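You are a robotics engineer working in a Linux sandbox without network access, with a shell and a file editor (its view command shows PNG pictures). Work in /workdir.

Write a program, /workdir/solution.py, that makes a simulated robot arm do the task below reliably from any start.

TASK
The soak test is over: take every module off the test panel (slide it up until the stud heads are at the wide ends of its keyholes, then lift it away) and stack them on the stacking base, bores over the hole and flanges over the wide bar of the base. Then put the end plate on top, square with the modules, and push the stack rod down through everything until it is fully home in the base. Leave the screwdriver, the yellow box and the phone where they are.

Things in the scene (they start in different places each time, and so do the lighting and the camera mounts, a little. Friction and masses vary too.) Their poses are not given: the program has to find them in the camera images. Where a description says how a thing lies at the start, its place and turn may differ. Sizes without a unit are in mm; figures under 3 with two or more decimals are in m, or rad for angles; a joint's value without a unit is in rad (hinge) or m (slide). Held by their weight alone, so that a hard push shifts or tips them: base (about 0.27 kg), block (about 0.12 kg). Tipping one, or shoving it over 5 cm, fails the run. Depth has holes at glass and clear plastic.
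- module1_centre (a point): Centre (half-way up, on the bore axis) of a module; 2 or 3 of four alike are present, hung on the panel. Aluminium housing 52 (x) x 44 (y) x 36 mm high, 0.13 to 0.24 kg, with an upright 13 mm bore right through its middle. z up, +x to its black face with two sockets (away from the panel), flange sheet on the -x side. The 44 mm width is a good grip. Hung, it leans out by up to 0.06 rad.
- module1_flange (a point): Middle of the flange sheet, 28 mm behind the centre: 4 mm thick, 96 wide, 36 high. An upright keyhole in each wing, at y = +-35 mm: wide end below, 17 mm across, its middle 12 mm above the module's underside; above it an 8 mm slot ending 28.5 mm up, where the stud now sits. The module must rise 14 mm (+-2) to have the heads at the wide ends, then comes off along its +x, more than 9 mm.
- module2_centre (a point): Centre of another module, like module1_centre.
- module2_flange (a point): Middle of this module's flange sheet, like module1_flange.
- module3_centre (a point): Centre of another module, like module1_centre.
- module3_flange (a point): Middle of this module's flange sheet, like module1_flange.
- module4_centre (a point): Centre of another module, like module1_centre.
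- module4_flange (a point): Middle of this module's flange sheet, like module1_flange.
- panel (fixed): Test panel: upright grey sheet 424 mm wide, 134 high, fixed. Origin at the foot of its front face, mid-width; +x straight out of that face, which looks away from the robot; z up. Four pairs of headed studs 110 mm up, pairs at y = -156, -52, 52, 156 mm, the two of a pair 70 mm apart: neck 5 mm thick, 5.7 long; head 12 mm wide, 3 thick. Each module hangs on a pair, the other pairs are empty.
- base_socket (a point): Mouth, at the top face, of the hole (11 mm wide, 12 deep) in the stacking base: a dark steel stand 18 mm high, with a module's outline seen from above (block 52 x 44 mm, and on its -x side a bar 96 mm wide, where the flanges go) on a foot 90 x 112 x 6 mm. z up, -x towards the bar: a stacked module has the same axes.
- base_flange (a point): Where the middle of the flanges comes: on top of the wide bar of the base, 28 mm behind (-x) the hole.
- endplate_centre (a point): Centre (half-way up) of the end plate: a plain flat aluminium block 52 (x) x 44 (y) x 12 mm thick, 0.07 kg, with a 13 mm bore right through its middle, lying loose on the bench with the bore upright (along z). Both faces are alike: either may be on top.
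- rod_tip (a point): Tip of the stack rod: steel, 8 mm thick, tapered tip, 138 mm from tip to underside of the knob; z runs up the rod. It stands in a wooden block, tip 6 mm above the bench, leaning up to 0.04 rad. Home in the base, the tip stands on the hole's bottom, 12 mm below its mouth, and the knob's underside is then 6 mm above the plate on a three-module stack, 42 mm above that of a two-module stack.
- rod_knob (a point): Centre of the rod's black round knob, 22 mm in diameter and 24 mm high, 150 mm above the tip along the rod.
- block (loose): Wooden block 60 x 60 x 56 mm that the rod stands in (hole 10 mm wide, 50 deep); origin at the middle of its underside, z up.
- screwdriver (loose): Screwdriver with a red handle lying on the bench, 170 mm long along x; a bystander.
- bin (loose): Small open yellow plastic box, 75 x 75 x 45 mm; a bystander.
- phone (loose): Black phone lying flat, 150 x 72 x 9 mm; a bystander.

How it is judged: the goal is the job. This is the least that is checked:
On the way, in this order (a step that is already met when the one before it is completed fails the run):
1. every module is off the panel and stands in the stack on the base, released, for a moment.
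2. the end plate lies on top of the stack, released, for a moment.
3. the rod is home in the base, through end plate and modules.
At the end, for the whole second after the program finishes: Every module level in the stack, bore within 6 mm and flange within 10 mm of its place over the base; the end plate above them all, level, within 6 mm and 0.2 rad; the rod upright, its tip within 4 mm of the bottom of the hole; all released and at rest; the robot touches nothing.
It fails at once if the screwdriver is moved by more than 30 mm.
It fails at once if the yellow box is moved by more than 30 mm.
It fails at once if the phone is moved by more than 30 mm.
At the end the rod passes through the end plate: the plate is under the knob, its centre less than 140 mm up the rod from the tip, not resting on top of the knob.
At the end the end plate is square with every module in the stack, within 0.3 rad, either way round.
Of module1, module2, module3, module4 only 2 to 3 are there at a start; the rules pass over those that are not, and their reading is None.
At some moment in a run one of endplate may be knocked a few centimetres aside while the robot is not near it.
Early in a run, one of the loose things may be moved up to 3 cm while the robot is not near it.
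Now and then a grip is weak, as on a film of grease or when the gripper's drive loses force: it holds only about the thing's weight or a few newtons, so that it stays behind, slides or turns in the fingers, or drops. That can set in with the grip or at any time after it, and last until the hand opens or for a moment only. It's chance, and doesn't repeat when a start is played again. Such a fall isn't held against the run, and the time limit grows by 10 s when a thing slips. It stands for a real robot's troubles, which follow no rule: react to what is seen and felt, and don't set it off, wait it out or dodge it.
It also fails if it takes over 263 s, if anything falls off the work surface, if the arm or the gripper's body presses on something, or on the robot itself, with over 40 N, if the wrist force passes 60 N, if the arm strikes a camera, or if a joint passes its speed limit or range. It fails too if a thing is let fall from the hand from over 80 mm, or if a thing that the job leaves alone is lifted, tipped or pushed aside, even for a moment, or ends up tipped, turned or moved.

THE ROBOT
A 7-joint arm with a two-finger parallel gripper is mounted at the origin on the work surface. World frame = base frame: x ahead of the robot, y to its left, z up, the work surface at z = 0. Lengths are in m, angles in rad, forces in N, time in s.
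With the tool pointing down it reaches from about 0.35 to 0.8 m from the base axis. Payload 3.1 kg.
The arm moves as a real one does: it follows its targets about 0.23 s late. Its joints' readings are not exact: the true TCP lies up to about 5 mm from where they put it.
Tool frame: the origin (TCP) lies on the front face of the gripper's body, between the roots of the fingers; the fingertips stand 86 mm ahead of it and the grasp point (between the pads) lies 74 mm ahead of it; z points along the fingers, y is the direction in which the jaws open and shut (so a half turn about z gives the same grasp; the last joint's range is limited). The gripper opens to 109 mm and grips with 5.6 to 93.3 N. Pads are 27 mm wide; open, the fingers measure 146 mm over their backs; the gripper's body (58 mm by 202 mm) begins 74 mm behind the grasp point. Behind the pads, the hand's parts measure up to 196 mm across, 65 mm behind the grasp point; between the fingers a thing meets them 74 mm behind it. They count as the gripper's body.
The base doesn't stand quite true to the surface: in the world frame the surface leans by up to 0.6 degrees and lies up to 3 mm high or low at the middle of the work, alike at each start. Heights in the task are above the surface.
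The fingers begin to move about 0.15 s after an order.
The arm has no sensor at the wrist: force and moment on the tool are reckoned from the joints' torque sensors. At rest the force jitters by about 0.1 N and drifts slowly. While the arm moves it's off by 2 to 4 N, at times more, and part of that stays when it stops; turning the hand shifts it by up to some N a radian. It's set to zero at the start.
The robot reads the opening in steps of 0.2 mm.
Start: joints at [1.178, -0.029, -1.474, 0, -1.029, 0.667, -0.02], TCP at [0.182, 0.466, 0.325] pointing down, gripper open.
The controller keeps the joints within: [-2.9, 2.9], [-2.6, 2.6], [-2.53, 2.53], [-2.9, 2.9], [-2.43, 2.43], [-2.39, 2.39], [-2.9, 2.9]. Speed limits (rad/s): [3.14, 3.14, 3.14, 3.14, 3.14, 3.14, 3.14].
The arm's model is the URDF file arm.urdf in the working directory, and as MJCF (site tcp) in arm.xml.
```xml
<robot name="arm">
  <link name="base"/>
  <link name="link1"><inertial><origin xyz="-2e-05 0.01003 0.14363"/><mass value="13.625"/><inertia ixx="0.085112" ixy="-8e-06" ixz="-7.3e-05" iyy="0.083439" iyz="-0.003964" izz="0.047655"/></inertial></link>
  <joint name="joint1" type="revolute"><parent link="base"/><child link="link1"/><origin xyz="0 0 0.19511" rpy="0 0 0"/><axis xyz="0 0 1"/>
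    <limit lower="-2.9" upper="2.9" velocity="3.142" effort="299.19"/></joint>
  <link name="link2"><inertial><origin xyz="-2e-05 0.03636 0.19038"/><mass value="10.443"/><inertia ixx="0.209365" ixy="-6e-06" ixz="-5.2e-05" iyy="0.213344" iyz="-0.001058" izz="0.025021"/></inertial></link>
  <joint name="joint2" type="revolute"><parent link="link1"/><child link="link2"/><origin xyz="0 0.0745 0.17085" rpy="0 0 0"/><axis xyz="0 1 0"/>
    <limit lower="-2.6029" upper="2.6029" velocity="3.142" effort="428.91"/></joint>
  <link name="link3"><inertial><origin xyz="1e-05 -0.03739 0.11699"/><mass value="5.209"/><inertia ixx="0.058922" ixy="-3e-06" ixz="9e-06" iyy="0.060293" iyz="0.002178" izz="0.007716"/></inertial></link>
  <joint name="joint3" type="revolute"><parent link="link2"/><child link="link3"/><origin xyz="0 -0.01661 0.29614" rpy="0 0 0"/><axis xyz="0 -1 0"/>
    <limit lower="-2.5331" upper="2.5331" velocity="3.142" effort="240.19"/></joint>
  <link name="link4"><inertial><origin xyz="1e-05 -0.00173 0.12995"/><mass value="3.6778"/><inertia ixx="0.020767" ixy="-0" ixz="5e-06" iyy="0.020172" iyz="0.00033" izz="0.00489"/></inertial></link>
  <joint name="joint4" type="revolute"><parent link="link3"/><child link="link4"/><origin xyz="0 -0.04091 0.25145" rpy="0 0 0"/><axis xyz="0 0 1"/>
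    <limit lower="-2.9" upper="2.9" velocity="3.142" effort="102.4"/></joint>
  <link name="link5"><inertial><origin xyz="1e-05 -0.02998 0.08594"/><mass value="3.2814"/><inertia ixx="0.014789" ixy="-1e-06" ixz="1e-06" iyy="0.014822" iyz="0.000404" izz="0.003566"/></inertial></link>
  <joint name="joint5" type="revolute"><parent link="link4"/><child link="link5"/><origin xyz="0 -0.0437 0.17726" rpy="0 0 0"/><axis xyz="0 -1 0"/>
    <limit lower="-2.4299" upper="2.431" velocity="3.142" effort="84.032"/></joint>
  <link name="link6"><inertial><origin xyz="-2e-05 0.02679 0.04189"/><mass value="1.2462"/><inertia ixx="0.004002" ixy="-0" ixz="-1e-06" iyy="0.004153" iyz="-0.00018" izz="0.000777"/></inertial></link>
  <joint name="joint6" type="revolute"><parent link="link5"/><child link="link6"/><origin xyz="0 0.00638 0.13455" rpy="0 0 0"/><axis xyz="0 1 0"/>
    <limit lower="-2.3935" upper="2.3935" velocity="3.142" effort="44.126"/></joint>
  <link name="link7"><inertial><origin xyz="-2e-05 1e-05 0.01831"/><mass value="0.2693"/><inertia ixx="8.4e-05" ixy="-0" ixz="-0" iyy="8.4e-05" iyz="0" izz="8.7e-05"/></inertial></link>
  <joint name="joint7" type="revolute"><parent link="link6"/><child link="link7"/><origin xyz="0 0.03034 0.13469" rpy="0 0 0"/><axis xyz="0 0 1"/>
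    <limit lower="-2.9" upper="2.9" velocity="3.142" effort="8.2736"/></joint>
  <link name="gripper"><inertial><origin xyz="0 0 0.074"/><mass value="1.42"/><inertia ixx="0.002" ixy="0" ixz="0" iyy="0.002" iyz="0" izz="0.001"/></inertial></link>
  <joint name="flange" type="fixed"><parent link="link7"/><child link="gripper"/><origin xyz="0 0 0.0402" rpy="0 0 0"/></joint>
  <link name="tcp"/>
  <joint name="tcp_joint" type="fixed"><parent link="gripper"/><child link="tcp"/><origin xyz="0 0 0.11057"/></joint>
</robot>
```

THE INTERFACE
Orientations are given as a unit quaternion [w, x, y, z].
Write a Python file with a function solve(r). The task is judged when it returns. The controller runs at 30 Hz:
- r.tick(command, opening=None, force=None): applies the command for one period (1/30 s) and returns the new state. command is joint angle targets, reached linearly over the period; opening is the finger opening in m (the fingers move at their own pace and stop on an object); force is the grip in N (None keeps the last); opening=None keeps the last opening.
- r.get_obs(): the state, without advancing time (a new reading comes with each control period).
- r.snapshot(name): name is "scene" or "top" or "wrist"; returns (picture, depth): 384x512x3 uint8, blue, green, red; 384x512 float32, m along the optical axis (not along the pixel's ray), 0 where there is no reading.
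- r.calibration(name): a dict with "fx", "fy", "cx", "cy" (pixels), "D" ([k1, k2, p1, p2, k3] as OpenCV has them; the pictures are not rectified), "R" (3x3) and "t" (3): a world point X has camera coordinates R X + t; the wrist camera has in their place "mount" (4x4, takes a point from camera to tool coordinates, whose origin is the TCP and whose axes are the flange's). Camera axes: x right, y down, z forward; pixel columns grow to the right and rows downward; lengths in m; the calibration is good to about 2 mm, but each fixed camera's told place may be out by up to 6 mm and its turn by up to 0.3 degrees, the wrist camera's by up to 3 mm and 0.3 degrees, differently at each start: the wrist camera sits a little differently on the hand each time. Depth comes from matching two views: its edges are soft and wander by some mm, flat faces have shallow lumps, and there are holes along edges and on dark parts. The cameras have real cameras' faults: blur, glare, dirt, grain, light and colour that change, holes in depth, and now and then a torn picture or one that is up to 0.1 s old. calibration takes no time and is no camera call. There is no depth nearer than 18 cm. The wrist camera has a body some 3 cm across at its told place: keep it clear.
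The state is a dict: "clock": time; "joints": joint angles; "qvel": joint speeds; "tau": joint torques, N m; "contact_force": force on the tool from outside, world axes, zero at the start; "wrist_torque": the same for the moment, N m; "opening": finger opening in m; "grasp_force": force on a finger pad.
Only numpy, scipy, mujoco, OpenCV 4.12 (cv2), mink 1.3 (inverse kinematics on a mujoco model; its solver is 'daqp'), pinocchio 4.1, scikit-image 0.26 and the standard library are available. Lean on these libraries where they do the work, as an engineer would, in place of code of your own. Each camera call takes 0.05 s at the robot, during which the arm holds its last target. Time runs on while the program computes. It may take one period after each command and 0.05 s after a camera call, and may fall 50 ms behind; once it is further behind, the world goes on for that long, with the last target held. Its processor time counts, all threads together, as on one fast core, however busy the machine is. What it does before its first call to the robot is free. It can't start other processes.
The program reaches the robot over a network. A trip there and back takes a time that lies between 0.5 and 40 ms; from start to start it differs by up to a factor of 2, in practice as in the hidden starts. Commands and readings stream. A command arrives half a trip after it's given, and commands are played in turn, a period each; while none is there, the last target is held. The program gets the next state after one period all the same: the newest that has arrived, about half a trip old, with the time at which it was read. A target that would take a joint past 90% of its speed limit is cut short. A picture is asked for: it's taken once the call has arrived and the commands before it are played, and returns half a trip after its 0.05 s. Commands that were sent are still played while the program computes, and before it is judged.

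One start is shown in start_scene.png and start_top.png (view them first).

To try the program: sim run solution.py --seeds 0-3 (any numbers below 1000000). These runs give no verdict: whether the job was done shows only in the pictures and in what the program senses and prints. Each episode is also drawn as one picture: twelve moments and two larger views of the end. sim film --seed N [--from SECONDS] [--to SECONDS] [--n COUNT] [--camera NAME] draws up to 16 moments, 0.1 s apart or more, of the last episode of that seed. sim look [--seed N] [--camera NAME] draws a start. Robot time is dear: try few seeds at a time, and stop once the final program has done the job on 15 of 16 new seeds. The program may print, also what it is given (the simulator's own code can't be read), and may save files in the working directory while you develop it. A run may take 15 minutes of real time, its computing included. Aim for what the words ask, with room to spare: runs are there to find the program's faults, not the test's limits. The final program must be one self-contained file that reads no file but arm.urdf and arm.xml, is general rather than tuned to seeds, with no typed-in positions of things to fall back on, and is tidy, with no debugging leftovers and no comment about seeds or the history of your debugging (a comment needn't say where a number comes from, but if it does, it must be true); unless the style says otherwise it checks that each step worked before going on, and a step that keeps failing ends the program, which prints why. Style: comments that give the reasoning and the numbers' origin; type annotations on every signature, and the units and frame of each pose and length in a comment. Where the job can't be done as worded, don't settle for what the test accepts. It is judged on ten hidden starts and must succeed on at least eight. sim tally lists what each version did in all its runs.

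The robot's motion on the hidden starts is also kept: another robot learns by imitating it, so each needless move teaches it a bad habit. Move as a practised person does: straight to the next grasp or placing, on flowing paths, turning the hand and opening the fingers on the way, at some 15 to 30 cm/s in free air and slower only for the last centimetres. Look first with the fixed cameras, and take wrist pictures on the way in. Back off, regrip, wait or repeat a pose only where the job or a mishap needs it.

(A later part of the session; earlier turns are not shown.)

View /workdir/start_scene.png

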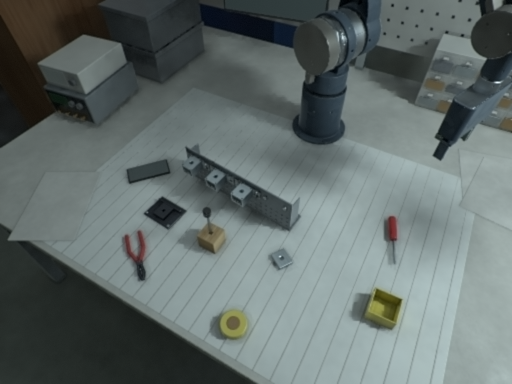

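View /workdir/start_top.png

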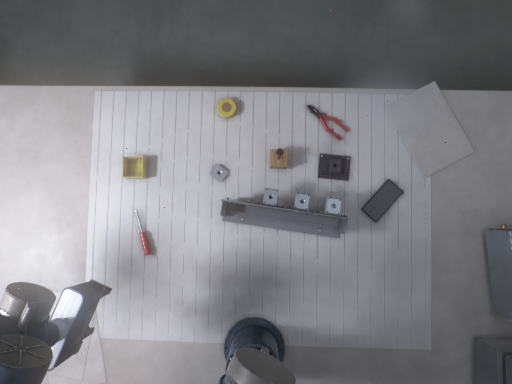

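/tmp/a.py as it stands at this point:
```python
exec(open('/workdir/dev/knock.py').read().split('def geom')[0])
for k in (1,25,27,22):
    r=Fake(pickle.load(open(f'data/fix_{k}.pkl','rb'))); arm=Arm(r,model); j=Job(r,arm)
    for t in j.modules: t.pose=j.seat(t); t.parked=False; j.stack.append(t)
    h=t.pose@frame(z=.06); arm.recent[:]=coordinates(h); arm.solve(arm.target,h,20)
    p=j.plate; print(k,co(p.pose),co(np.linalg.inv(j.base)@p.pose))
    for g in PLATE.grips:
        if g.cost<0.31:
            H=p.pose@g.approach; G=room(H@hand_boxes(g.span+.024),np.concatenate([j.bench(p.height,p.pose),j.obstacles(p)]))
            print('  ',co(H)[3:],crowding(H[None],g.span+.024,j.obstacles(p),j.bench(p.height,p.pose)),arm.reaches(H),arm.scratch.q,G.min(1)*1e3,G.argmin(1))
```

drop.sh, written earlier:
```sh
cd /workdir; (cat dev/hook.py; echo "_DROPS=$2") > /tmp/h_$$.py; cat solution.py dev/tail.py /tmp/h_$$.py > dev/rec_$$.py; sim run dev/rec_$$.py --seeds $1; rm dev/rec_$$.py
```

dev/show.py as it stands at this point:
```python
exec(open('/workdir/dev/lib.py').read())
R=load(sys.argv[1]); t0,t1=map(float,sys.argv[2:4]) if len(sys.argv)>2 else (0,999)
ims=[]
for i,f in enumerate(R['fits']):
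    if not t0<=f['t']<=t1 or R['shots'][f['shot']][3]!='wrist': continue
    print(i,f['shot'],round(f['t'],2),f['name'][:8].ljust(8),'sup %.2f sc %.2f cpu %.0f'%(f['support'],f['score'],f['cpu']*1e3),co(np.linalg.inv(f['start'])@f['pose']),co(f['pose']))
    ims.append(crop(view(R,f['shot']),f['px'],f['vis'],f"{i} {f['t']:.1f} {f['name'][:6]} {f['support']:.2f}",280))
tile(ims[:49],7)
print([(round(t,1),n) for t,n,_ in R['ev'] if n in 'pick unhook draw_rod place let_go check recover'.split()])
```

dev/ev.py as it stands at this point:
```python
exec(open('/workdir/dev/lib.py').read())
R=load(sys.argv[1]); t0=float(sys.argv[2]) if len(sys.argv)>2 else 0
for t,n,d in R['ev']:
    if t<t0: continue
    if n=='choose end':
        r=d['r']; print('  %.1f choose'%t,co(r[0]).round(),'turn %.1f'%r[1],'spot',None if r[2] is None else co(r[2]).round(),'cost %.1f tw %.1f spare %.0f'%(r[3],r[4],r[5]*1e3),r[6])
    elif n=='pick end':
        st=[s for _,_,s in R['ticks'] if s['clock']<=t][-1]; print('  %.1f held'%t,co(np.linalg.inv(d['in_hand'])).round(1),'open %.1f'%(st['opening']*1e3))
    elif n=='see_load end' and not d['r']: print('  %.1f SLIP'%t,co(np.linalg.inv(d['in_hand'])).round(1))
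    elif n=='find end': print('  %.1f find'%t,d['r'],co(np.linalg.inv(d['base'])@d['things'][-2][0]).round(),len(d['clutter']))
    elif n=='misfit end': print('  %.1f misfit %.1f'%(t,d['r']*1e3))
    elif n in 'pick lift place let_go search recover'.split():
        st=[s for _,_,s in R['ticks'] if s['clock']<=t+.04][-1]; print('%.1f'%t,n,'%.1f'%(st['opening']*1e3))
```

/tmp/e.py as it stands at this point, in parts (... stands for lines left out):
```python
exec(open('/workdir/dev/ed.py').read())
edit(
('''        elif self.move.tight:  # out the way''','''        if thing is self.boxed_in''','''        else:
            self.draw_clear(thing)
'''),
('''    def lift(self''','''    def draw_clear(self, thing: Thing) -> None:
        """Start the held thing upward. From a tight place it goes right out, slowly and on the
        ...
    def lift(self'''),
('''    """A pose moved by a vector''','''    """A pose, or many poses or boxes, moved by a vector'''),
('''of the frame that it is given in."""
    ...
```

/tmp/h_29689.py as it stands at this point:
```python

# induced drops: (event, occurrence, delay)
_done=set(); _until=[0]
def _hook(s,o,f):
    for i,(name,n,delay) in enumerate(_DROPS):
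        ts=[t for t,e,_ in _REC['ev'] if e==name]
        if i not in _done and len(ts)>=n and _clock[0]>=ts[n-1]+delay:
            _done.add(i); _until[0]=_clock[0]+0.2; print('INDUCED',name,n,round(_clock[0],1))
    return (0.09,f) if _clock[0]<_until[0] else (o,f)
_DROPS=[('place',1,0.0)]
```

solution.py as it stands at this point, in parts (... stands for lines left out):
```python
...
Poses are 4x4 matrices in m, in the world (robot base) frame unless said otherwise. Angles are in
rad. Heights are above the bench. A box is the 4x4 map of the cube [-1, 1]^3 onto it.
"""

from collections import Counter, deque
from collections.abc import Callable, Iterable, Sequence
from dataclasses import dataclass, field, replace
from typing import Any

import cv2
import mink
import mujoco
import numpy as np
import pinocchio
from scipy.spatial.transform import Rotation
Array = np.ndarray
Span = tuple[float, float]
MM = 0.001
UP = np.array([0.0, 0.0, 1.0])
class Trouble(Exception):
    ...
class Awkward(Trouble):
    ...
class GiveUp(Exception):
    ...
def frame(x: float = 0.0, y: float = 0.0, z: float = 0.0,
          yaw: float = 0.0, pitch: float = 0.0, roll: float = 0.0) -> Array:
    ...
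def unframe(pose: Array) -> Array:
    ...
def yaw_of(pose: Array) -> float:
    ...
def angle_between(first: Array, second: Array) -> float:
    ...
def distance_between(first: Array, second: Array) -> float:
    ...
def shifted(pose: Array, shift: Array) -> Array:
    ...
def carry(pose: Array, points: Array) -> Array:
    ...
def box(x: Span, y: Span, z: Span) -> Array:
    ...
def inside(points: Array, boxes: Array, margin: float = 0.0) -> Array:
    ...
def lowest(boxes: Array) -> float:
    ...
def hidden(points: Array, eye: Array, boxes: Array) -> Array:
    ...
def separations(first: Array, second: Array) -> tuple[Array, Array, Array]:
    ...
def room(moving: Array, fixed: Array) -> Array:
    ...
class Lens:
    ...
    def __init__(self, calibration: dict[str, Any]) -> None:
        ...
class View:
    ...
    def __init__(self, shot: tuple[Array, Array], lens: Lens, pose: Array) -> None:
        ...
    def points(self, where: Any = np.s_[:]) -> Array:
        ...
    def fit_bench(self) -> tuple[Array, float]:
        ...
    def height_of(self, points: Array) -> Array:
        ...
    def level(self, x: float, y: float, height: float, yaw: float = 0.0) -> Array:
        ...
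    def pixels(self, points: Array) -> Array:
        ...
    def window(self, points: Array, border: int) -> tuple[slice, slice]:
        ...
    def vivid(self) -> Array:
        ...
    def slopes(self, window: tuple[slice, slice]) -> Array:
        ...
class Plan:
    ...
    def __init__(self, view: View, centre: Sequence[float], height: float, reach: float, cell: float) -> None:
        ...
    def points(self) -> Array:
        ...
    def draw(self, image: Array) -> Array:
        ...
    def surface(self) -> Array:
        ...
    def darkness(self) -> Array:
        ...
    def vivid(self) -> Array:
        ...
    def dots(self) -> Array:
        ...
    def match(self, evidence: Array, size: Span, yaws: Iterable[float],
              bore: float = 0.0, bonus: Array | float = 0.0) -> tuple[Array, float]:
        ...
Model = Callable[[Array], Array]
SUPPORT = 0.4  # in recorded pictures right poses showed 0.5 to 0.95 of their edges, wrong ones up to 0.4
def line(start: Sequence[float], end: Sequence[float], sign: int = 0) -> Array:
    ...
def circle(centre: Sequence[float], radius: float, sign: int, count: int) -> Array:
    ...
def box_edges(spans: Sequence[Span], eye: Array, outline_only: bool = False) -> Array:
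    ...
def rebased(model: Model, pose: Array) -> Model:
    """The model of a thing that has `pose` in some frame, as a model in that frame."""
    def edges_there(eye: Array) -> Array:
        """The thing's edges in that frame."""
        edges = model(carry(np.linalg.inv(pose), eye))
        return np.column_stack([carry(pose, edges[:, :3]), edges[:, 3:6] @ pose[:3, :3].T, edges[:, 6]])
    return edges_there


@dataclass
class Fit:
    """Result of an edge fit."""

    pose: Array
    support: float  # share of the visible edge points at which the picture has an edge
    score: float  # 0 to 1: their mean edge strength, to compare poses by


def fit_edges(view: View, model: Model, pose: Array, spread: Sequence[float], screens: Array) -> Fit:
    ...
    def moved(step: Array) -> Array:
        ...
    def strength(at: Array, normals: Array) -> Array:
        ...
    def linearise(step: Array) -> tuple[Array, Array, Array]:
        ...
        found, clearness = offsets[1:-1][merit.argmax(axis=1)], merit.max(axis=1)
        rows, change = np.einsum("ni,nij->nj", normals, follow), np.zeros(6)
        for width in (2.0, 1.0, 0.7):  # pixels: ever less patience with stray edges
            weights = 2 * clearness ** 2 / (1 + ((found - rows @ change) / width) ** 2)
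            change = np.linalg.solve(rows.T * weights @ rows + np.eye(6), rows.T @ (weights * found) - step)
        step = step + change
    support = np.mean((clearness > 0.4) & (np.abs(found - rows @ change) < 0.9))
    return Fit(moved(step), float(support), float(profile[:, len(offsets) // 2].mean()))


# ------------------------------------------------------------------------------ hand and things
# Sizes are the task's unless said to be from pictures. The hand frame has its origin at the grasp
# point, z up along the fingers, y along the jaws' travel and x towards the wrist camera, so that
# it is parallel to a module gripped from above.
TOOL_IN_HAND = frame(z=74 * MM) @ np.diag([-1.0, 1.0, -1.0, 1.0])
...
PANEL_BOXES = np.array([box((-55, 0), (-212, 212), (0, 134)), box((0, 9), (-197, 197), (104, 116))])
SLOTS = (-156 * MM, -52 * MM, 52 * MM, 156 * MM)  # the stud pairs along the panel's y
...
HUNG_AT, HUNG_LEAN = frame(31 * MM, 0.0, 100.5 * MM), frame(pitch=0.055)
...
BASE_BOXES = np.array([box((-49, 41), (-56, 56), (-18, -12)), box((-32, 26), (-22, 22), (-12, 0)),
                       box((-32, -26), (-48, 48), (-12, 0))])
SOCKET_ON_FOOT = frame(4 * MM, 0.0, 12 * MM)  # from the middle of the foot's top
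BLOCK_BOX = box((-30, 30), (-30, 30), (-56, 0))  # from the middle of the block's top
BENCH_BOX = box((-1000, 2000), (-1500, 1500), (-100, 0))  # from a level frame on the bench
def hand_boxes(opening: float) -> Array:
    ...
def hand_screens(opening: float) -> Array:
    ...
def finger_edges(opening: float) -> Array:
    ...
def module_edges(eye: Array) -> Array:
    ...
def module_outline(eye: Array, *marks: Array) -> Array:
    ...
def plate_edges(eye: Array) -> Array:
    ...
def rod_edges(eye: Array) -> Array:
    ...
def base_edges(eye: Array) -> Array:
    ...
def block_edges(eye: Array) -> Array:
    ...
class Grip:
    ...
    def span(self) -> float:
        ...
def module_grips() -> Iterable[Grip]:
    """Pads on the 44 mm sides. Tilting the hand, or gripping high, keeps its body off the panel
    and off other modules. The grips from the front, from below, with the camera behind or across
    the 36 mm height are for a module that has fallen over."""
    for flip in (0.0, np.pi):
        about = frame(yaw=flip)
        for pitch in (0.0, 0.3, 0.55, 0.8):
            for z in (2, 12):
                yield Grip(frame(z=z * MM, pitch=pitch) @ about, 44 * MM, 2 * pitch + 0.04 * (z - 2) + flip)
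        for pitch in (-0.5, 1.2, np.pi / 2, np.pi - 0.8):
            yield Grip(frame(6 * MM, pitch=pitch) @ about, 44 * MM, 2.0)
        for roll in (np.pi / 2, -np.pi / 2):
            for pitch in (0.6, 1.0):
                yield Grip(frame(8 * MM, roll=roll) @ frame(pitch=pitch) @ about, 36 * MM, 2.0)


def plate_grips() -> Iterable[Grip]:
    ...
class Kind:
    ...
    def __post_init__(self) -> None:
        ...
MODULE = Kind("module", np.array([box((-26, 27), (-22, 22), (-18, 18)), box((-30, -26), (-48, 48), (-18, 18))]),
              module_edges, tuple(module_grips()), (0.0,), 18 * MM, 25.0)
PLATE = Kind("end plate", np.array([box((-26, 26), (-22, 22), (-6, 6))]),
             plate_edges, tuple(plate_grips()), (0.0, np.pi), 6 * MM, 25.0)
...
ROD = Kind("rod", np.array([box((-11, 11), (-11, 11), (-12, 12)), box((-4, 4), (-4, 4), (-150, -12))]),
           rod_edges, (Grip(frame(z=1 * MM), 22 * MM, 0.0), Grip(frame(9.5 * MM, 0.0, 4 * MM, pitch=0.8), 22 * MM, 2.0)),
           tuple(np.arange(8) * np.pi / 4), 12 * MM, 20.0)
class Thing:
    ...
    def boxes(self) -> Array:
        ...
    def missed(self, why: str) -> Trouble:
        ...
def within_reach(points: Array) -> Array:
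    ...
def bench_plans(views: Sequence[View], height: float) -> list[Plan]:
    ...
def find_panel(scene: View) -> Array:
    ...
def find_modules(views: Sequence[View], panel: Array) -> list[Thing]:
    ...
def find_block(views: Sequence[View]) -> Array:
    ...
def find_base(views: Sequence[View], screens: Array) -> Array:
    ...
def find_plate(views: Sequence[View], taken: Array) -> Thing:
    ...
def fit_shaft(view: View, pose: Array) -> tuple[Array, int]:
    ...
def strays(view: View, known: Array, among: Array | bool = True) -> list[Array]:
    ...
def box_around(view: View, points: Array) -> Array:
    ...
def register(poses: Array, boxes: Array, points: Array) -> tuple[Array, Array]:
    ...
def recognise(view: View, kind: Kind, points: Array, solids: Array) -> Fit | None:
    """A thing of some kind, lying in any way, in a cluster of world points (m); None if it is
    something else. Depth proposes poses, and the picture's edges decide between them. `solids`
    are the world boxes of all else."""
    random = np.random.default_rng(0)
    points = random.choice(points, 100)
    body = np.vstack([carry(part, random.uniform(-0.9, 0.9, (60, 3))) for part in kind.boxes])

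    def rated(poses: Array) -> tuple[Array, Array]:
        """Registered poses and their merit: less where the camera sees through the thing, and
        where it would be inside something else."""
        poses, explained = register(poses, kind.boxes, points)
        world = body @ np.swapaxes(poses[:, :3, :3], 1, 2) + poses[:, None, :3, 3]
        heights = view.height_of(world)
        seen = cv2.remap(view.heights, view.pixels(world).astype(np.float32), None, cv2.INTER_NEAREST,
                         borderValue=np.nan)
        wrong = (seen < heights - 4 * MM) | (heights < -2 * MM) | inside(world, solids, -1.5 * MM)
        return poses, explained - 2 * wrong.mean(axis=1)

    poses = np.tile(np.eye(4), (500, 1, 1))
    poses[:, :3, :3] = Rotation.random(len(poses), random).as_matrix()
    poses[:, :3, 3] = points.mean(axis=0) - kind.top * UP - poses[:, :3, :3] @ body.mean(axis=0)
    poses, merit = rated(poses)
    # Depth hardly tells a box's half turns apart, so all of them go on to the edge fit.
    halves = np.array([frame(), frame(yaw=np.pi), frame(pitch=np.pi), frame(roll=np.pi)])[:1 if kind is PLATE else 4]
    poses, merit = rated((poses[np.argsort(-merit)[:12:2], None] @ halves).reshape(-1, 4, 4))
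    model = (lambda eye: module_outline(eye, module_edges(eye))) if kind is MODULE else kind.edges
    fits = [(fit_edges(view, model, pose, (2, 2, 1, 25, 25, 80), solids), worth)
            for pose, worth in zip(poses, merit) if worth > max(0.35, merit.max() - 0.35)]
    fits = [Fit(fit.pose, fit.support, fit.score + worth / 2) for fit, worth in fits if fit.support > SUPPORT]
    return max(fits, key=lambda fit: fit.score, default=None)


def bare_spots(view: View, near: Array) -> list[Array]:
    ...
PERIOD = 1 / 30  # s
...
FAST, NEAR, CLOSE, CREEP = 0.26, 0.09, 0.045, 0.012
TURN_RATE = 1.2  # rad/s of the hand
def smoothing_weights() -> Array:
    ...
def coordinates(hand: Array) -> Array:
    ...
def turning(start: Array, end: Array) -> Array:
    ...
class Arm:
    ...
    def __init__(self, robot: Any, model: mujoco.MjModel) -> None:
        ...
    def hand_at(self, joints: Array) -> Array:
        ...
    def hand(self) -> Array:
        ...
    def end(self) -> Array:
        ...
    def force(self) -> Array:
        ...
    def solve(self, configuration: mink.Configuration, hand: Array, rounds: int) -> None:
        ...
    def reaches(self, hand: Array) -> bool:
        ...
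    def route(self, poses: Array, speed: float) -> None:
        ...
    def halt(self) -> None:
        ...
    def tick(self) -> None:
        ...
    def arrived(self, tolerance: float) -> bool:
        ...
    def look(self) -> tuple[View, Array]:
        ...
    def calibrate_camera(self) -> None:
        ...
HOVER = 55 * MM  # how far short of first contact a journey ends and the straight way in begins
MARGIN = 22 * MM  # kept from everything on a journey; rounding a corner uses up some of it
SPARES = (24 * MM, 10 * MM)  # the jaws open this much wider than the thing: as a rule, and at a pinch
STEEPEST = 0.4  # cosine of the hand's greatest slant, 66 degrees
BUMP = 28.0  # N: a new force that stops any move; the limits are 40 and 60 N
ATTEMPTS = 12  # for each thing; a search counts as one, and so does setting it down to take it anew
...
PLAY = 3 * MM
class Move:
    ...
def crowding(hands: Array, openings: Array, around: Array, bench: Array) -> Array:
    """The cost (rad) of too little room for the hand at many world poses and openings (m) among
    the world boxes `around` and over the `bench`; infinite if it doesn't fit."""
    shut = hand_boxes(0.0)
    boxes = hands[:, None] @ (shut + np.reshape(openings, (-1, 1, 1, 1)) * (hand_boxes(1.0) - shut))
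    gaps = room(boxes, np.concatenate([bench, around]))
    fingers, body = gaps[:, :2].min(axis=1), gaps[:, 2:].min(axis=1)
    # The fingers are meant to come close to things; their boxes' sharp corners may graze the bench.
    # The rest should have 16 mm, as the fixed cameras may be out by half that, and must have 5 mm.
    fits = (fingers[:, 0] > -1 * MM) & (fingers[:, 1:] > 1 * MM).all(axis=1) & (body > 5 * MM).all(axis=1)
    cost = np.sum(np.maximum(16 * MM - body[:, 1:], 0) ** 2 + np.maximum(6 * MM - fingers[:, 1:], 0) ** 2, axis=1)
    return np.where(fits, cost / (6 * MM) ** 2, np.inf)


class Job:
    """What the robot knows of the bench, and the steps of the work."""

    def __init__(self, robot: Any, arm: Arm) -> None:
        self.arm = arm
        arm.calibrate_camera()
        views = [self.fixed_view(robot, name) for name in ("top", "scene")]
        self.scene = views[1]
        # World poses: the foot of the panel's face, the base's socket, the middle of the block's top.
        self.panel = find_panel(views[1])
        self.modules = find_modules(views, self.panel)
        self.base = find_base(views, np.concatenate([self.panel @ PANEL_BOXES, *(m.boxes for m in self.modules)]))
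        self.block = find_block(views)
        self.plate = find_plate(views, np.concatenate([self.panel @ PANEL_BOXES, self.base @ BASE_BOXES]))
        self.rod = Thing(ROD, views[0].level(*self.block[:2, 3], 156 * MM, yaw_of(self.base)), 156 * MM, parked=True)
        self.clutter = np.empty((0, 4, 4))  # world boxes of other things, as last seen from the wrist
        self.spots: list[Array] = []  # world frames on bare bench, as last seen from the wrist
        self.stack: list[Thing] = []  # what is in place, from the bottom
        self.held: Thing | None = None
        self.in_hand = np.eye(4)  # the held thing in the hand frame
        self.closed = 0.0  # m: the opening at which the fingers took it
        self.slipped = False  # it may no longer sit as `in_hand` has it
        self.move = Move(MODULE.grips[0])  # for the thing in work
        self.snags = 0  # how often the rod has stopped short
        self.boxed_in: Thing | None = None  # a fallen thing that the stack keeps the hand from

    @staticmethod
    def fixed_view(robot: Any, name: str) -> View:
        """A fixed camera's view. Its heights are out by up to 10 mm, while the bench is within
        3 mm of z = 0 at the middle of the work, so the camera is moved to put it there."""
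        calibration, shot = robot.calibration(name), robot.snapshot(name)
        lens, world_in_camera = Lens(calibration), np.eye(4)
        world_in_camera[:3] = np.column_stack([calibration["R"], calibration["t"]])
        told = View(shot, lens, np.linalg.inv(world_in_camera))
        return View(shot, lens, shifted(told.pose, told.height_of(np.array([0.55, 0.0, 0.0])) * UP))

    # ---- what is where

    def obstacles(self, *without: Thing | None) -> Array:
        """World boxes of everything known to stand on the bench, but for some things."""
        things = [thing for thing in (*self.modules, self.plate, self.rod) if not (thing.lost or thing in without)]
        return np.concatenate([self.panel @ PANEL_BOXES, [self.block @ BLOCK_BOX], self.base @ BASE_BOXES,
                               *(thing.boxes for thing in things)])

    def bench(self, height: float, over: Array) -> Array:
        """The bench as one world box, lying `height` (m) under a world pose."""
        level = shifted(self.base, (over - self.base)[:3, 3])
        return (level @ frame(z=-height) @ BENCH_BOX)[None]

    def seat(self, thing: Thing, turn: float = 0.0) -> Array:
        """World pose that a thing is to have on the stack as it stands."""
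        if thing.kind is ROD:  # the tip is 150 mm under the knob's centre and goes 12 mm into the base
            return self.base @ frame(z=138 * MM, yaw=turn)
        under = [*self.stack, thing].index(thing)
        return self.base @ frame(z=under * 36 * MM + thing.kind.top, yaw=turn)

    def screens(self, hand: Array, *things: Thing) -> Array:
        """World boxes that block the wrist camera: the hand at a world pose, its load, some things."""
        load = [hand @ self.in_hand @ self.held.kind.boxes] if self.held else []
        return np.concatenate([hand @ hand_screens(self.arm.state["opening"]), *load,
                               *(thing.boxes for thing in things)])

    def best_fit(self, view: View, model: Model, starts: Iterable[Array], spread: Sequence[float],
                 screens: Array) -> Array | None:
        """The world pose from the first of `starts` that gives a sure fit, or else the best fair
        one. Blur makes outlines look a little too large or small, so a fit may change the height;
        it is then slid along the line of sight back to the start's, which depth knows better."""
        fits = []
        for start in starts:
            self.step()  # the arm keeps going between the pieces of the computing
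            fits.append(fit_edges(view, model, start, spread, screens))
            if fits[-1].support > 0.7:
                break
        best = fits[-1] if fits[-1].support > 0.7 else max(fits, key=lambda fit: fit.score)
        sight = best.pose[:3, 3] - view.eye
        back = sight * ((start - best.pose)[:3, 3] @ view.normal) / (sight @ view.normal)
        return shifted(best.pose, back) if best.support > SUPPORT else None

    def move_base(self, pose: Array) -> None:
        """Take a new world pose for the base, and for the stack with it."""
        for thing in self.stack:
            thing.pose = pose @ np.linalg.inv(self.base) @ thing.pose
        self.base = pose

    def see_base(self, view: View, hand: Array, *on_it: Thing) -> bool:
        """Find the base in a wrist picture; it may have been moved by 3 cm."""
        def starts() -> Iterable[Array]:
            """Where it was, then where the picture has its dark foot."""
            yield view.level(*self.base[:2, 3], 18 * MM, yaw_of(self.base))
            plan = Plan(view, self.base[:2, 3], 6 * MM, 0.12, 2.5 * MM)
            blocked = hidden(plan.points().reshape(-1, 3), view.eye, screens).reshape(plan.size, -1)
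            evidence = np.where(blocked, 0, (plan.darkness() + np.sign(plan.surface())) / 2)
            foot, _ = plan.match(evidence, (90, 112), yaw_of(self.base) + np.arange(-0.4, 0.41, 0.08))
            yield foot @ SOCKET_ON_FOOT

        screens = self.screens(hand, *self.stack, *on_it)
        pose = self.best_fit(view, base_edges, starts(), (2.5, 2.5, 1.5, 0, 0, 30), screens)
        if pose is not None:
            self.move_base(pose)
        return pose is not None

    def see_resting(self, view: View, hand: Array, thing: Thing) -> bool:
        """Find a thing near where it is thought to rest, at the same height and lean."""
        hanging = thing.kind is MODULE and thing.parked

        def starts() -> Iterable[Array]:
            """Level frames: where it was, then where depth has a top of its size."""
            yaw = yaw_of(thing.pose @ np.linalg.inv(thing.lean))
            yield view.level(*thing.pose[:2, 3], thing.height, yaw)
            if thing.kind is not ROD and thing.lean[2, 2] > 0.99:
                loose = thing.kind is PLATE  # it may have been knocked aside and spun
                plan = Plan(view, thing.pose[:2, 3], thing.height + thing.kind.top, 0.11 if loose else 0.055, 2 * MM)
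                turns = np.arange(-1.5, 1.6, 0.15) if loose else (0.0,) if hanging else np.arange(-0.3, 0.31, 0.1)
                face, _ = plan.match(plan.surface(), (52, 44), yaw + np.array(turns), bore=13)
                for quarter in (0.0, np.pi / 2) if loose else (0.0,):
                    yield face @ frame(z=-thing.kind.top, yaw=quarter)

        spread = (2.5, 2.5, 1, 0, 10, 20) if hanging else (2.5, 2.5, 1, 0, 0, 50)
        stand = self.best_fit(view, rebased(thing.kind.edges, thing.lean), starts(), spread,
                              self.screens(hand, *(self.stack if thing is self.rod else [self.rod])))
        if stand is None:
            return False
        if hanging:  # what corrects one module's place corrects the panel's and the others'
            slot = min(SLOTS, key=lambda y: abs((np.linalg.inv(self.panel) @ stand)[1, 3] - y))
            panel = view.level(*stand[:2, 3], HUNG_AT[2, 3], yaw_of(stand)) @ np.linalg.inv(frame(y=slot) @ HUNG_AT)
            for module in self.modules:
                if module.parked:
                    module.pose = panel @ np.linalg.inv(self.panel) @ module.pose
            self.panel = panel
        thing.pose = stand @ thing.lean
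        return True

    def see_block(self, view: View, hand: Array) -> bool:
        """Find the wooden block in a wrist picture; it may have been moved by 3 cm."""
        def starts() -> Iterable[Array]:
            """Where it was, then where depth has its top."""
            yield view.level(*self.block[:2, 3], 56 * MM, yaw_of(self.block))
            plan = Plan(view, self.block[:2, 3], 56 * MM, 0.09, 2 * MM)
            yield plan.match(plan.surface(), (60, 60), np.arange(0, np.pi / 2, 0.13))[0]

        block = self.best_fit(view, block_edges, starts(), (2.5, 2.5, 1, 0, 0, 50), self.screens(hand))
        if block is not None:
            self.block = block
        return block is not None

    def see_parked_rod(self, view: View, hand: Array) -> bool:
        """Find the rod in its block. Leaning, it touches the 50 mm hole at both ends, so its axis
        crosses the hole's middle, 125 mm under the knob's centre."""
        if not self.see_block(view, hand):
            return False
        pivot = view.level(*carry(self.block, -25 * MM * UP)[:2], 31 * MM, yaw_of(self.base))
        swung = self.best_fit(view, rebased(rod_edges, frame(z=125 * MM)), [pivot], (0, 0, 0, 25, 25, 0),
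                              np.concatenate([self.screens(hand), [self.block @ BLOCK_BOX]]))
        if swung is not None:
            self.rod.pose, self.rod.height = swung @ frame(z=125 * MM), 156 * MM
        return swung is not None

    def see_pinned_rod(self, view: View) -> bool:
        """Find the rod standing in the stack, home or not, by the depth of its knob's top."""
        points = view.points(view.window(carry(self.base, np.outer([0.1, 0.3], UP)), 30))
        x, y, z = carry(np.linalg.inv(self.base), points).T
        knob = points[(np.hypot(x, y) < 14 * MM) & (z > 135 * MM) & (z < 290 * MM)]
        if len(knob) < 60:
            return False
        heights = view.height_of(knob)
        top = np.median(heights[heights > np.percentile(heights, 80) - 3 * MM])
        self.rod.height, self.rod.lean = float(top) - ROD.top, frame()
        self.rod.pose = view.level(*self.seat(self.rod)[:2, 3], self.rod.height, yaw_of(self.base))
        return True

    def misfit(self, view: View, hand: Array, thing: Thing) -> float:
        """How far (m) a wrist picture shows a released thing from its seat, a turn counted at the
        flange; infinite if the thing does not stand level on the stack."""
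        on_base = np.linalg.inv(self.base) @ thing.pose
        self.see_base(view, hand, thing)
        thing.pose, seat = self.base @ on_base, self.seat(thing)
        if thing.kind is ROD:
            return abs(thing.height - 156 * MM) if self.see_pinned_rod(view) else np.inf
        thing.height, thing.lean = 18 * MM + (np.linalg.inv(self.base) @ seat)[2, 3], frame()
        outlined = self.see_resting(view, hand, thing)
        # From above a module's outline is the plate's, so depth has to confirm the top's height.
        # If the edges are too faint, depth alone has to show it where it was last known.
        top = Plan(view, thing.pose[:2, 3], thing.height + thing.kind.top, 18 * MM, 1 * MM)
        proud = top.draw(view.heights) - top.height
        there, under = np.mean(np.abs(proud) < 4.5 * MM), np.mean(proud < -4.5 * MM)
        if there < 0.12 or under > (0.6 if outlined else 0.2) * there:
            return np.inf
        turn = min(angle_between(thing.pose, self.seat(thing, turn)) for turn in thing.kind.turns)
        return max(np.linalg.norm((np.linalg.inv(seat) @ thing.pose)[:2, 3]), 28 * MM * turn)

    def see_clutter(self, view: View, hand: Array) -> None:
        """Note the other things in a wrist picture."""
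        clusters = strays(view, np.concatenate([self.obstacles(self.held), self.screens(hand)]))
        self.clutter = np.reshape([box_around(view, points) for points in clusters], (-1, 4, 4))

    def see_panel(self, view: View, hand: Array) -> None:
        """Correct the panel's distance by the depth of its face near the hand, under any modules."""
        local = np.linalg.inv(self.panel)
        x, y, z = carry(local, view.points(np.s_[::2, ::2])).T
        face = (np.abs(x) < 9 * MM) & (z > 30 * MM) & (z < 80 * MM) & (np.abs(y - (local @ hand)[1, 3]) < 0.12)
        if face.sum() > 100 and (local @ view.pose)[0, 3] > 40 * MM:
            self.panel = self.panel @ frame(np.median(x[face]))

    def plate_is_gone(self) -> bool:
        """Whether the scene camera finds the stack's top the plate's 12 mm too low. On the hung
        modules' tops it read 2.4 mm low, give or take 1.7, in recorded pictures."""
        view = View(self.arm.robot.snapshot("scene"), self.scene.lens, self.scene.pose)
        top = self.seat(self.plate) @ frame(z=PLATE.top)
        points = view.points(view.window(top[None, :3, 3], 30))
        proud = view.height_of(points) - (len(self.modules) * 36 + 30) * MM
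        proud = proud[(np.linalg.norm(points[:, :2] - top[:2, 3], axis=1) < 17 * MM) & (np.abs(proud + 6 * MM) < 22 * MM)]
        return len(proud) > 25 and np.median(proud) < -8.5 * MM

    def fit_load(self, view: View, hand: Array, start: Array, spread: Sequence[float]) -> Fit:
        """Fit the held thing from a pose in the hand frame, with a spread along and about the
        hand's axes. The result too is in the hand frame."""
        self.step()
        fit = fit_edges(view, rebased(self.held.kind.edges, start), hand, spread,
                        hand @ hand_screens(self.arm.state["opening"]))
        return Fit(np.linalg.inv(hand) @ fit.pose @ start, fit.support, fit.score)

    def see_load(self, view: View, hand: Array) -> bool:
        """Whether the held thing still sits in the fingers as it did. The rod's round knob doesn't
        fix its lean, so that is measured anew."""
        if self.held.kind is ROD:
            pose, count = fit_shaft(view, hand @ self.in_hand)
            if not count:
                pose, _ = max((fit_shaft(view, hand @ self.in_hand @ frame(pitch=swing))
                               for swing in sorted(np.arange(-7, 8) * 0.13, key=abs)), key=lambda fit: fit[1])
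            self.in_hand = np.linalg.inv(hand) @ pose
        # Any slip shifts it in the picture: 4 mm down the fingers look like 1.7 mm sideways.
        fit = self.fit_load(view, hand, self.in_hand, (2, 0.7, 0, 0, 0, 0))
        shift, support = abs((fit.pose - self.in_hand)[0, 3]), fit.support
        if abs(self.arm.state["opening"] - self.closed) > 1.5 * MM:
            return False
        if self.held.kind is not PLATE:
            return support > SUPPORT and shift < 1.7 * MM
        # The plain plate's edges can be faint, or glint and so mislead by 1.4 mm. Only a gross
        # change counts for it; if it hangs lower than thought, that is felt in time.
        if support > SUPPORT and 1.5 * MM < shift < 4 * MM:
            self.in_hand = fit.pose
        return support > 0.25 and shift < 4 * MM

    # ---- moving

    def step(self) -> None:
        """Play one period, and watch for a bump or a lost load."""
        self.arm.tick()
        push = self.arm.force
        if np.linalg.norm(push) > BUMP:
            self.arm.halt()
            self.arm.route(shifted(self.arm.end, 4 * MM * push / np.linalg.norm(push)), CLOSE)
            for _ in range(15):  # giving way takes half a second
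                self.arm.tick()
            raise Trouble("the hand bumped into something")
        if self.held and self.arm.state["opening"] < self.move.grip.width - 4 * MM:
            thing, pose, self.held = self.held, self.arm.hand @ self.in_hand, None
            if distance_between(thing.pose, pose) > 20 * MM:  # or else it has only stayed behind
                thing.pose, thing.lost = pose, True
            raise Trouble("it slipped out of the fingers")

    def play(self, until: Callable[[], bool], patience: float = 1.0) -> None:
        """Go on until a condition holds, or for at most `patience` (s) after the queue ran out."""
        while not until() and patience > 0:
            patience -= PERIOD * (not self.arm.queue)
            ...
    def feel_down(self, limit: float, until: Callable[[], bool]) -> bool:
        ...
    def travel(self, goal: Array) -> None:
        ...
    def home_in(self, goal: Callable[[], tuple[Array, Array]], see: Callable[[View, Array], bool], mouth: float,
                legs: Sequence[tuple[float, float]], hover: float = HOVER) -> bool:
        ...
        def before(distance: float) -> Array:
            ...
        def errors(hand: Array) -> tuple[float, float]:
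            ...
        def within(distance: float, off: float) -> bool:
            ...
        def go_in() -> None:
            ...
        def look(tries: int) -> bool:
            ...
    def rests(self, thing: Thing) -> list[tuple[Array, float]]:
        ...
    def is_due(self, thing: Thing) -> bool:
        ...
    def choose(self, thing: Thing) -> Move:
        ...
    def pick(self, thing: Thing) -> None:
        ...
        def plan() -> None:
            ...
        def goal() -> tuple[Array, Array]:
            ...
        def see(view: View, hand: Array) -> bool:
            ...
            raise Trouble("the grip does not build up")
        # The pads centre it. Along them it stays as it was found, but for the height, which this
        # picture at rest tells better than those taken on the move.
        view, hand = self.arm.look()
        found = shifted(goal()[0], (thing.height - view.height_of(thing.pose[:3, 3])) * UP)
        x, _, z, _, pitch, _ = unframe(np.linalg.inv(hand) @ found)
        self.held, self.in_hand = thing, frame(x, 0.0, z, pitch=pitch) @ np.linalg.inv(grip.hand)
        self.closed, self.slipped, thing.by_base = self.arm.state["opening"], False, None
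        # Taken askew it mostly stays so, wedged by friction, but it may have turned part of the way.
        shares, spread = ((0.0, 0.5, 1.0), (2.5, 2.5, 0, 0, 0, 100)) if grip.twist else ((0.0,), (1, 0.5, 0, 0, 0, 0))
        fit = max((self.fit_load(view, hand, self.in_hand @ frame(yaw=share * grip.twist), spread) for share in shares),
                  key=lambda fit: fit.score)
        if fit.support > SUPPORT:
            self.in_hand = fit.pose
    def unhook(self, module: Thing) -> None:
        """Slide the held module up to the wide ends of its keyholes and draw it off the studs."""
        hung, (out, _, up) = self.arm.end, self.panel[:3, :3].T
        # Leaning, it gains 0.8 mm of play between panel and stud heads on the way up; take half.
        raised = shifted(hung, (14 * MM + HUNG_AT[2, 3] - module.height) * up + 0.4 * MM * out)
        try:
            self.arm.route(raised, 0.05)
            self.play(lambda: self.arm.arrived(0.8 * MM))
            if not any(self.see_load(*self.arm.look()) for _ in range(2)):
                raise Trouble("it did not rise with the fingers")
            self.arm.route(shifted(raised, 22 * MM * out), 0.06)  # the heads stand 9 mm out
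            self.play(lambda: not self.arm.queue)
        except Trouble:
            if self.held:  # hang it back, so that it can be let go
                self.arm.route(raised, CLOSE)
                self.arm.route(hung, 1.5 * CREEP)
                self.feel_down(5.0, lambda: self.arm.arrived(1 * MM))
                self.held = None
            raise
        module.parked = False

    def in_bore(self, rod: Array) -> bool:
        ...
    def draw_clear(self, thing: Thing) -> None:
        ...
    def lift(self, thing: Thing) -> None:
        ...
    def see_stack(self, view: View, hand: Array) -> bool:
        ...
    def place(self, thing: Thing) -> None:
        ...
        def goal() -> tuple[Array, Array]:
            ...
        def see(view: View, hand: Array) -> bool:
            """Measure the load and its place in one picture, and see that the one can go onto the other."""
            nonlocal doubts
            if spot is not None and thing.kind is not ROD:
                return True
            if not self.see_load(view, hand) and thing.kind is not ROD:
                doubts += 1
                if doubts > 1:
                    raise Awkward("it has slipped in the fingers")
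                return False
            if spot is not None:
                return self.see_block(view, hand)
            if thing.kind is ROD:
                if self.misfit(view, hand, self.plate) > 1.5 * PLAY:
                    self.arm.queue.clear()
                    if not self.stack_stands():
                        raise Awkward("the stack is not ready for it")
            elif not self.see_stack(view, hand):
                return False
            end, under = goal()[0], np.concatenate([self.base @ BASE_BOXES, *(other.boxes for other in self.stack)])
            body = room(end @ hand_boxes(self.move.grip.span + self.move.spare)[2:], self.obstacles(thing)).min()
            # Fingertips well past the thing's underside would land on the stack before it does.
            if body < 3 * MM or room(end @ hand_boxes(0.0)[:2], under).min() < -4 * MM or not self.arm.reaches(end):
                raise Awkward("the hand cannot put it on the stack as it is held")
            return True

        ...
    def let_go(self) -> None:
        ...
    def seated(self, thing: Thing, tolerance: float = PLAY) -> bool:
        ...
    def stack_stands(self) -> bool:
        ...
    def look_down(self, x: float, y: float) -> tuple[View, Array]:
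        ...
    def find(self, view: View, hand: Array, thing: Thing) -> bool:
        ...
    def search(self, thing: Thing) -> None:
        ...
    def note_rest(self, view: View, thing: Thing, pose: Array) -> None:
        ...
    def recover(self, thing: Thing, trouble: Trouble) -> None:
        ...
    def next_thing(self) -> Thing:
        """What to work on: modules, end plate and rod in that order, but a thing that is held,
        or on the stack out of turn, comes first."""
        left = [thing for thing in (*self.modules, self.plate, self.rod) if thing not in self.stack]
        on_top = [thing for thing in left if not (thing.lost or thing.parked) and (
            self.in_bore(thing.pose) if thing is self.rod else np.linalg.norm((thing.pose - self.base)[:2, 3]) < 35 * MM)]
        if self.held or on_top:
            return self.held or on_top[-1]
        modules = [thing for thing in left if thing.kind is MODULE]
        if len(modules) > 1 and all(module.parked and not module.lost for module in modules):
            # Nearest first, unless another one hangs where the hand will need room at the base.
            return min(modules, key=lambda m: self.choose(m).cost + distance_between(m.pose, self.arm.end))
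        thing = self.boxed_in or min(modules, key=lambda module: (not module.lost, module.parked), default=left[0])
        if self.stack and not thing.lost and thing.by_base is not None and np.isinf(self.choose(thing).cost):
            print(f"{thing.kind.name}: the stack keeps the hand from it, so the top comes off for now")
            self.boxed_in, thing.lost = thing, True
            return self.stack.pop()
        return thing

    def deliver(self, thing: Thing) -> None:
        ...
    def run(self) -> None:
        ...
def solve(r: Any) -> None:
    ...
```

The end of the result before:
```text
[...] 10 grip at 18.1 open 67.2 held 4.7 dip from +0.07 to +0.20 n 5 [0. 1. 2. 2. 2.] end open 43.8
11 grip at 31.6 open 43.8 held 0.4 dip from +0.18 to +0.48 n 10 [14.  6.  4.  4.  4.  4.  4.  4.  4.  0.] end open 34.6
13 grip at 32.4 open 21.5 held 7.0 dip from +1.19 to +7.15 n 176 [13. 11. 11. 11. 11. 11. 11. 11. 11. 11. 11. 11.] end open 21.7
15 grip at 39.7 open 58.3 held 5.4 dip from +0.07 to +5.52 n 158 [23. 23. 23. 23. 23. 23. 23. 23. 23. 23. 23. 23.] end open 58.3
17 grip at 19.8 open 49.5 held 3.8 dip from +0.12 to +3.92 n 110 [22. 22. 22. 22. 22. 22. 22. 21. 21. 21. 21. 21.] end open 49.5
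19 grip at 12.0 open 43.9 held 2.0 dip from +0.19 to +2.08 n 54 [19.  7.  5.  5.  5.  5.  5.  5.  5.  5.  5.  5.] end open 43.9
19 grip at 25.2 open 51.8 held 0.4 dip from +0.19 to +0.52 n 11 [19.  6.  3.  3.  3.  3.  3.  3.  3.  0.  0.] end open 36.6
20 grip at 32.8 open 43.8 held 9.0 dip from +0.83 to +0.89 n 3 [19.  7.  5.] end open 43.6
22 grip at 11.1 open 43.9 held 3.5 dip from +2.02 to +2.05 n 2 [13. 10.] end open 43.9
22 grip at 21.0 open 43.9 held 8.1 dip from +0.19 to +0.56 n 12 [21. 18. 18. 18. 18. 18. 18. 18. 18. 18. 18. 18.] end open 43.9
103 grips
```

```bash
cd /workdir && cat > /tmp/a.py <<'E'
exec(open('/workdir/dev/lib.py').read())
R=load(22)
for fi,t in ((46,21.1),(47,21.1),(50,21.1)):
    f=R['fits'][fi]; v=view(R,f['shot']); ih=[d for tt,n,d in R['ev'] if n=='pick end' and abs(tt-t)<.2][0]['in_hand']; hand=f['start']; out=[]
    for p in (0,.25,-.25,.5,-.5,.75,-.75):
        for d in (0,7,14):
            s=frame(z=-d*MM,pitch=p)@ih; g=fit_edges(v,rebased(module_edges,s),hand,(2,.3,3,0,80,0),f['screens'])
            out.append((round(g.score,2),round(g.support,2),*co(np.linalg.inv(hand)@g.pose@s)[[0,2,4]].round(1)))
    print(fi,f['score'],f['support'],co(ih)); print(np.array(sorted(out)[::-1][:7]))
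import glob
S=[]
for k in range(13,23):
    R=load(k); held=None
    for t,n,d in R['ev']:
        if n=='see_load end':
            f=[f for f in R['fits'] if f['t']<=t][-1]; st=[s for _,_,s in R['ticks'] if s['clock']<=t][-1]
            if f['spread'][4]==0 and len(f['px'])>115 and st['opening']>.04: S.append((k,t,len(f['px']),f['support'],co(np.linalg.inv(f['start'])@f['pose'])[0]))
S=np.array(S); print(S[(S[:,3]<.6)|(np.abs(S[:,4])>.7)],len(S))
E
python3 /tmp/a.py
```

```text
46 0.6376194357872009 0.76 [   0.32   -0.2    -2.56    0.   -299.43    0.  ]
[[   0.69    0.9     1.1    -3.2  -340.4 ]
 [   0.63    0.79    1.5    -2.7  -346.4 ]
 [   0.5     0.6     1.3    -3.1  -344.2 ]
 [   0.5     0.58    1.6    -2.8  -350.3 ]
 [   0.49    0.57    1.4    -3.2  -348.9 ]
 [   0.48    0.56   -0.9    -6.7  -330.8 ]
 [   0.47    0.55   -1.     -6.8  -327.4 ]]
47 0.45324742794036865 0.47 [   0.32   -0.2    -2.56    0.   -299.43    0.  ]
[[   0.64    0.73    4.3    -8.1  -449.  ]
 [   0.63    0.78    4.4    -7.9  -448.5 ]
 [   0.63    0.77    4.2    -8.2  -448.6 ]
 [   0.63    0.75    4.1    -8.4  -446.9 ]
 [   0.63    0.74    4.2    -8.2  -446.6 ]
 [   0.62    0.74    4.     -8.6  -448.4 ]
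 [   0.45    0.41    7.1   -13.6  -834.1 ]]
50 0.46143481135368347 0.49 [   0.32   -0.2    -2.56    0.   -299.43    0.  ]
[[   0.64    0.83    4.3    -8.2  -449.3 ]
 [   0.64    0.82    4.2    -8.2  -448.  ]
 [   0.64    0.82    4.1    -8.4  -448.5 ]
 [   0.64    0.81    4.4    -7.9  -449.6 ]
 [   0.64    0.78    4.3    -8.   -448.8 ]
 [   0.63    0.81    4.1    -8.5  -449.2 ]
 [   0.54    0.68    5.2    -7.3  -542.8 ]]
[[ 13.    27.4  116.     0.45   0.41]
 [ 13.    27.9  116.     0.5    0.57]
 [ 14.    11.53 124.     0.48   0.06]
 [ 14.    13.45 124.     0.49   0.09]
 [ 14.    14.   124.     0.59  -0.07]
 [ 14.    32.77 116.     0.55  -0.09]
 [ 14.    33.17 116.     0.59   0.13]
 [ 15.    21.14 116.     0.48   0.25]
 [ 15.    32.59 116.     0.49   0.03]
 [ 15.    32.71 116.     0.52   0.02]
 [ 15.    43.98 119.     0.59   0.76]
 [ 15.    44.42 119.     0.54   0.45]
 [ 15.    50.04 119.     0.57   0.17]
 [ 15.    50.66 119.     0.58  -0.13]
 [ 16.    21.27 119.     0.44  -0.08]
 [ 16.    21.73 119.     0.49   0.07]
 [ 16.    44.29 119.     0.53   0.12]
 [ 16.    68.89 119.     0.4    0.61]
 [ 16.    69.36 119.     0.51   0.46]
 [ 16.    69.48 119.     0.53   0.6 ]
 [ 17.    11.69 124.     0.53   0.14]
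 [ 17.    13.61 124.     0.52  -0.06]
 [ 17.    14.12 124.     0.59  -0.23]
 [ 17.    21.53 137.     0.64   0.79]
 [ 18.    33.4  116.     0.56  -0.09]
 [ 19.    12.86 124.     0.31   4.84]
 [ 19.    12.96 124.     0.32   5.24]
 [ 19.    30.77 119.     0.37  -0.25]
 [ 19.    30.87 119.     0.56  -0.38]
 [ 20.    20.61 116.     0.56  -0.01]
 [ 20.    21.13 116.     0.53   0.14]
 [ 20.    21.25 116.     0.55   0.09]
 [ 20.    34.92 116.     0.56   2.06]
 [ 20.    35.02 116.     0.54   2.04]
 [ 20.    48.08 116.     0.37   0.23]
 [ 20.    48.17 116.     0.43   0.28]
 [ 20.    48.52 116.     0.35   0.41]
 [ 20.    60.67 116.     0.52   0.32]
 [ 20.    61.06 116.     0.44   0.66]
 [ 22.    23.74 154.     0.47   1.61]
 [ 22.    24.29 154.     0.49   1.68]
 [ 22.    54.46 119.     0.43   0.12]
 [ 22.    54.95 119.     0.56  -0.09]
 [ 22.    55.07 119.     0.57  -0.07]] 115
```

```bash
cd /workdir && cat > /tmp/e.py <<'E'
exec(open('/workdir/dev/ed.py').read())
edit(
('''    def see_load(''','''    # ---- moving''','''    def see_load(self, view: View, hand: Array) -> bool:
        """Measure how the held thing sits in the fingers; False if it has moved, and to where
        cannot be told."""
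        if self.held.kind is ROD:  # its round knob doesn't fix its lean, so that is always measured
            pose, count = fit_shaft(view, hand @ self.in_hand)
            if not count:
                pose, _ = max((fit_shaft(view, hand @ self.in_hand @ frame(pitch=swing))
                               for swing in sorted(np.arange(-7, 8) * 0.13, key=abs)), key=lambda fit: fit[1])
            self.in_hand = np.linalg.inv(hand) @ pose
            return True
        if abs(self.arm.state["opening"] - self.closed) > 1.5 * MM:
            return False
        # Any slip shifts it in the picture: 3 mm down the fingers look like 1.2 mm sideways.
        fit = self.fit_load(view, hand, self.in_hand, (2, 0.7, 0, 0, 0, 0))
        shift = abs((fit.pose - self.in_hand)[0, 3])
        if self.held.kind is PLATE:
            # Its edges can be faint, or glint and so mislead by 1.4 mm, and they don't tell its
            # tilt. So unless the grip was felt to weaken, only a gross change counts.
            if self.weakened:
                return fit.support > SUPPORT and shift < 1.2 * MM
            if fit.support > SUPPORT and 1.5 * MM < shift < 4 * MM:
                self.in_hand = fit.pose
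            return fit.support > 0.25 and shift < 4 * MM
        if fit.support > 0.35 and shift < 1.2 * MM and not self.weakened:
            return True
        # Flat pads let a module slide along them and turn about the jaws' axis, and nothing else.
        self.arm.queue.clear()
        best, self.weakened = fit, False
        for pitch, drop in product((0.0, -0.25, 0.25, -0.5, 0.5, -0.75, 0.75), (0.0, 7 * MM, 14 * MM)):
            start = frame(z=-drop, pitch=pitch) @ self.in_hand
            best = max(best, self.fit_load(view, hand, start, (2, 0.3, 3, 0, 80, 0)), key=lambda option: option.score)
            if best.support > 0.7:
                break
        if best.support > 0.55 and best.score > fit.score + 0.08:
            self.in_hand = best.pose
            return True
        return fit.support > 0.3 and shift < 1.7 * MM

'''),
('''from typing''','''from itertools import product
from typing'''),
('''        self.slipped = False  # it may''','''        self.weakened = False  # the grip's force has sagged since it was last seen
        self.slipped = False  # it may'''),
('''        self.closed, self.slipped, thing.by_base = self.arm.state["opening"], False, None''',
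 '''        self.closed, self.weakened, self.slipped, thing.by_base = self.arm.state["opening"], False, False, None'''),
('''        if self.held and self.arm.state["opening"] < self.move.grip.width''','''        if self.held and self.arm.state["grasp_force"] < 0.78 * self.held.kind.force:
            self.weakened = True
        if self.held and self.arm.state["opening"] < self.move.grip.width'''),
('''            if not any(self.see_load(*self.arm.look()) for _ in range(2)):
                raise Trouble("it did not rise with the fingers")
''','''            if self.arm.state["grasp_force"] < 0.5 * MODULE.force:
                raise Trouble("the grip has gone weak")
            gripped = self.in_hand
            if not any(self.see_load(*self.arm.look()) for _ in range(2)) or distance_between(gripped, self.in_hand) > 2.5 * MM:
                raise Trouble("it did not rise with the fingers")
'''),
('''            if not self.see_load(view, hand) and thing.kind is not ROD:''','''            if not self.see_load(view, hand):'''),
('''    score: float  # 0 to 1: their mean edge strength, to compare poses by
''','''    score: float  # 0 to 1: their mean edge strength, to compare poses by
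    count: int = 0  # how many they are
'''),
('''float(profile[:, len(offsets) // 2].mean()))''','''float(profile[:, len(offsets) // 2].mean()), len(edges))'''),
('''    fits = [Fit(fit.pose, fit.support, fit.score + worth / 2) for fit, worth in fits if fit.support > SUPPORT]
''','''    # Summed over what a chance line gets, a pose gains by every mark it explains: only its screws
    # tell an upright module from one upside down.
    fits = [replace(fit, score=(fit.score - 0.25) * fit.count / 200 + worth / 3)
            for fit, worth in fits if fit.support > SUPPORT]
'''),
('''np.pi / 2, np.pi - 0.8):''','''np.pi / 2, np.pi - 0.8, np.pi):'''),
('''        """What to work on: modules''','''        if self.stack and not thing.lost''','''        """What to work on: modules, end plate and rod in that order, but a thing that is held, or
        in the way on the stack or its base, comes first."""
        if self.held:
            return self.held
        left = [thing for thing in (*self.modules, self.plate, self.rod) if thing not in self.stack]
        modules = [thing for thing in left if thing.kind is MODULE]
        in_way = [thing for thing in left if not (thing.lost or thing.parked) and (
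            self.in_bore(thing.pose) if thing is self.rod
            else np.linalg.norm((thing.pose - self.base)[:2, 3]) < (75 if thing in modules else 35) * MM)]
        if in_way:
            thing = max(in_way, key=lambda other: other.height)
        elif self.boxed_in or len(modules) < 2:
            thing = self.boxed_in or left[0]
        else:  # the nearest, unless another one is where the hand will need room
            thing = min(modules, key=lambda m: -1 if m.lost else self.choose(m).cost + distance_between(m.pose, self.arm.end))
'''),
)
E
python3 /tmp/e.py;  bash dev/drop.sh 0 "[('place',1,0.0)]"; bash dev/drop.sh 7 "[('place',2,1.9),('see_block',3,2.2)]"
```

```text
seed 0: ran (29.17 s, 3.36 s of it while the program computed)
  peaks (forces smoothed over 0.04 s; joint_speed as a share of its limit): {'wrist_N': 4.05, 'joint_speed': 0.2}
  printed:
    INDUCED place 1 5.3
    module: it slipped out of the fingers
    module: found 17 mm up, tilted by 3.09 rad
    module: 2.5 mm from its seat
    module: the hand has no room to take it and put it down
    module: found 18 mm up, tilted by 3.05 rad
    module: the hand has no room to take it and put it down
    module: found 18 mm up, tilted by 3.05 rad
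    module: the hand has no room to take it and put it down
    module: found 17 mm up, tilted by 3.05 rad
    module: the hand has no room to take it and put it down
    module: found 17 mm up, tilted by 3.04 rad
    module: the hand has no room to take it and put it down
    module: found 18 mm up, tilted by 3.04 rad
    giving up: the module could not be stacked in 12 tries
    record 23 t 27.4
seed 0 drawn, picture: /workdir/pics/film_56_0.png
1 run
seed 7: ran (61.88 s, 3.28 s of it while the program computed)
  peaks (forces smoothed over 0.04 s; joint_speed as a share of its limit): {'wrist_N': 36.3, 'joint_speed': 0.22}
  printed:
    module: 1.4 mm from its seat
    INDUCED place 2 14.7
    module: the hand bumped into something
    module: it has slipped in the fingers
    module: found 16 mm up, tilted by 3.13 rad
    module: found 16 mm up, tilted by 3.13 rad
    module: found 15 mm up, tilted by 3.12 rad
    module: found 16 mm up, tilted by 3.13 rad
    module: found 16 mm up, tilted by 3.13 rad
    giving up: the module could not be stacked in 12 tries
    record 24 t 59.8
seed 7 drawn, picture: /workdir/pics/film_57_7.png
1 run
```

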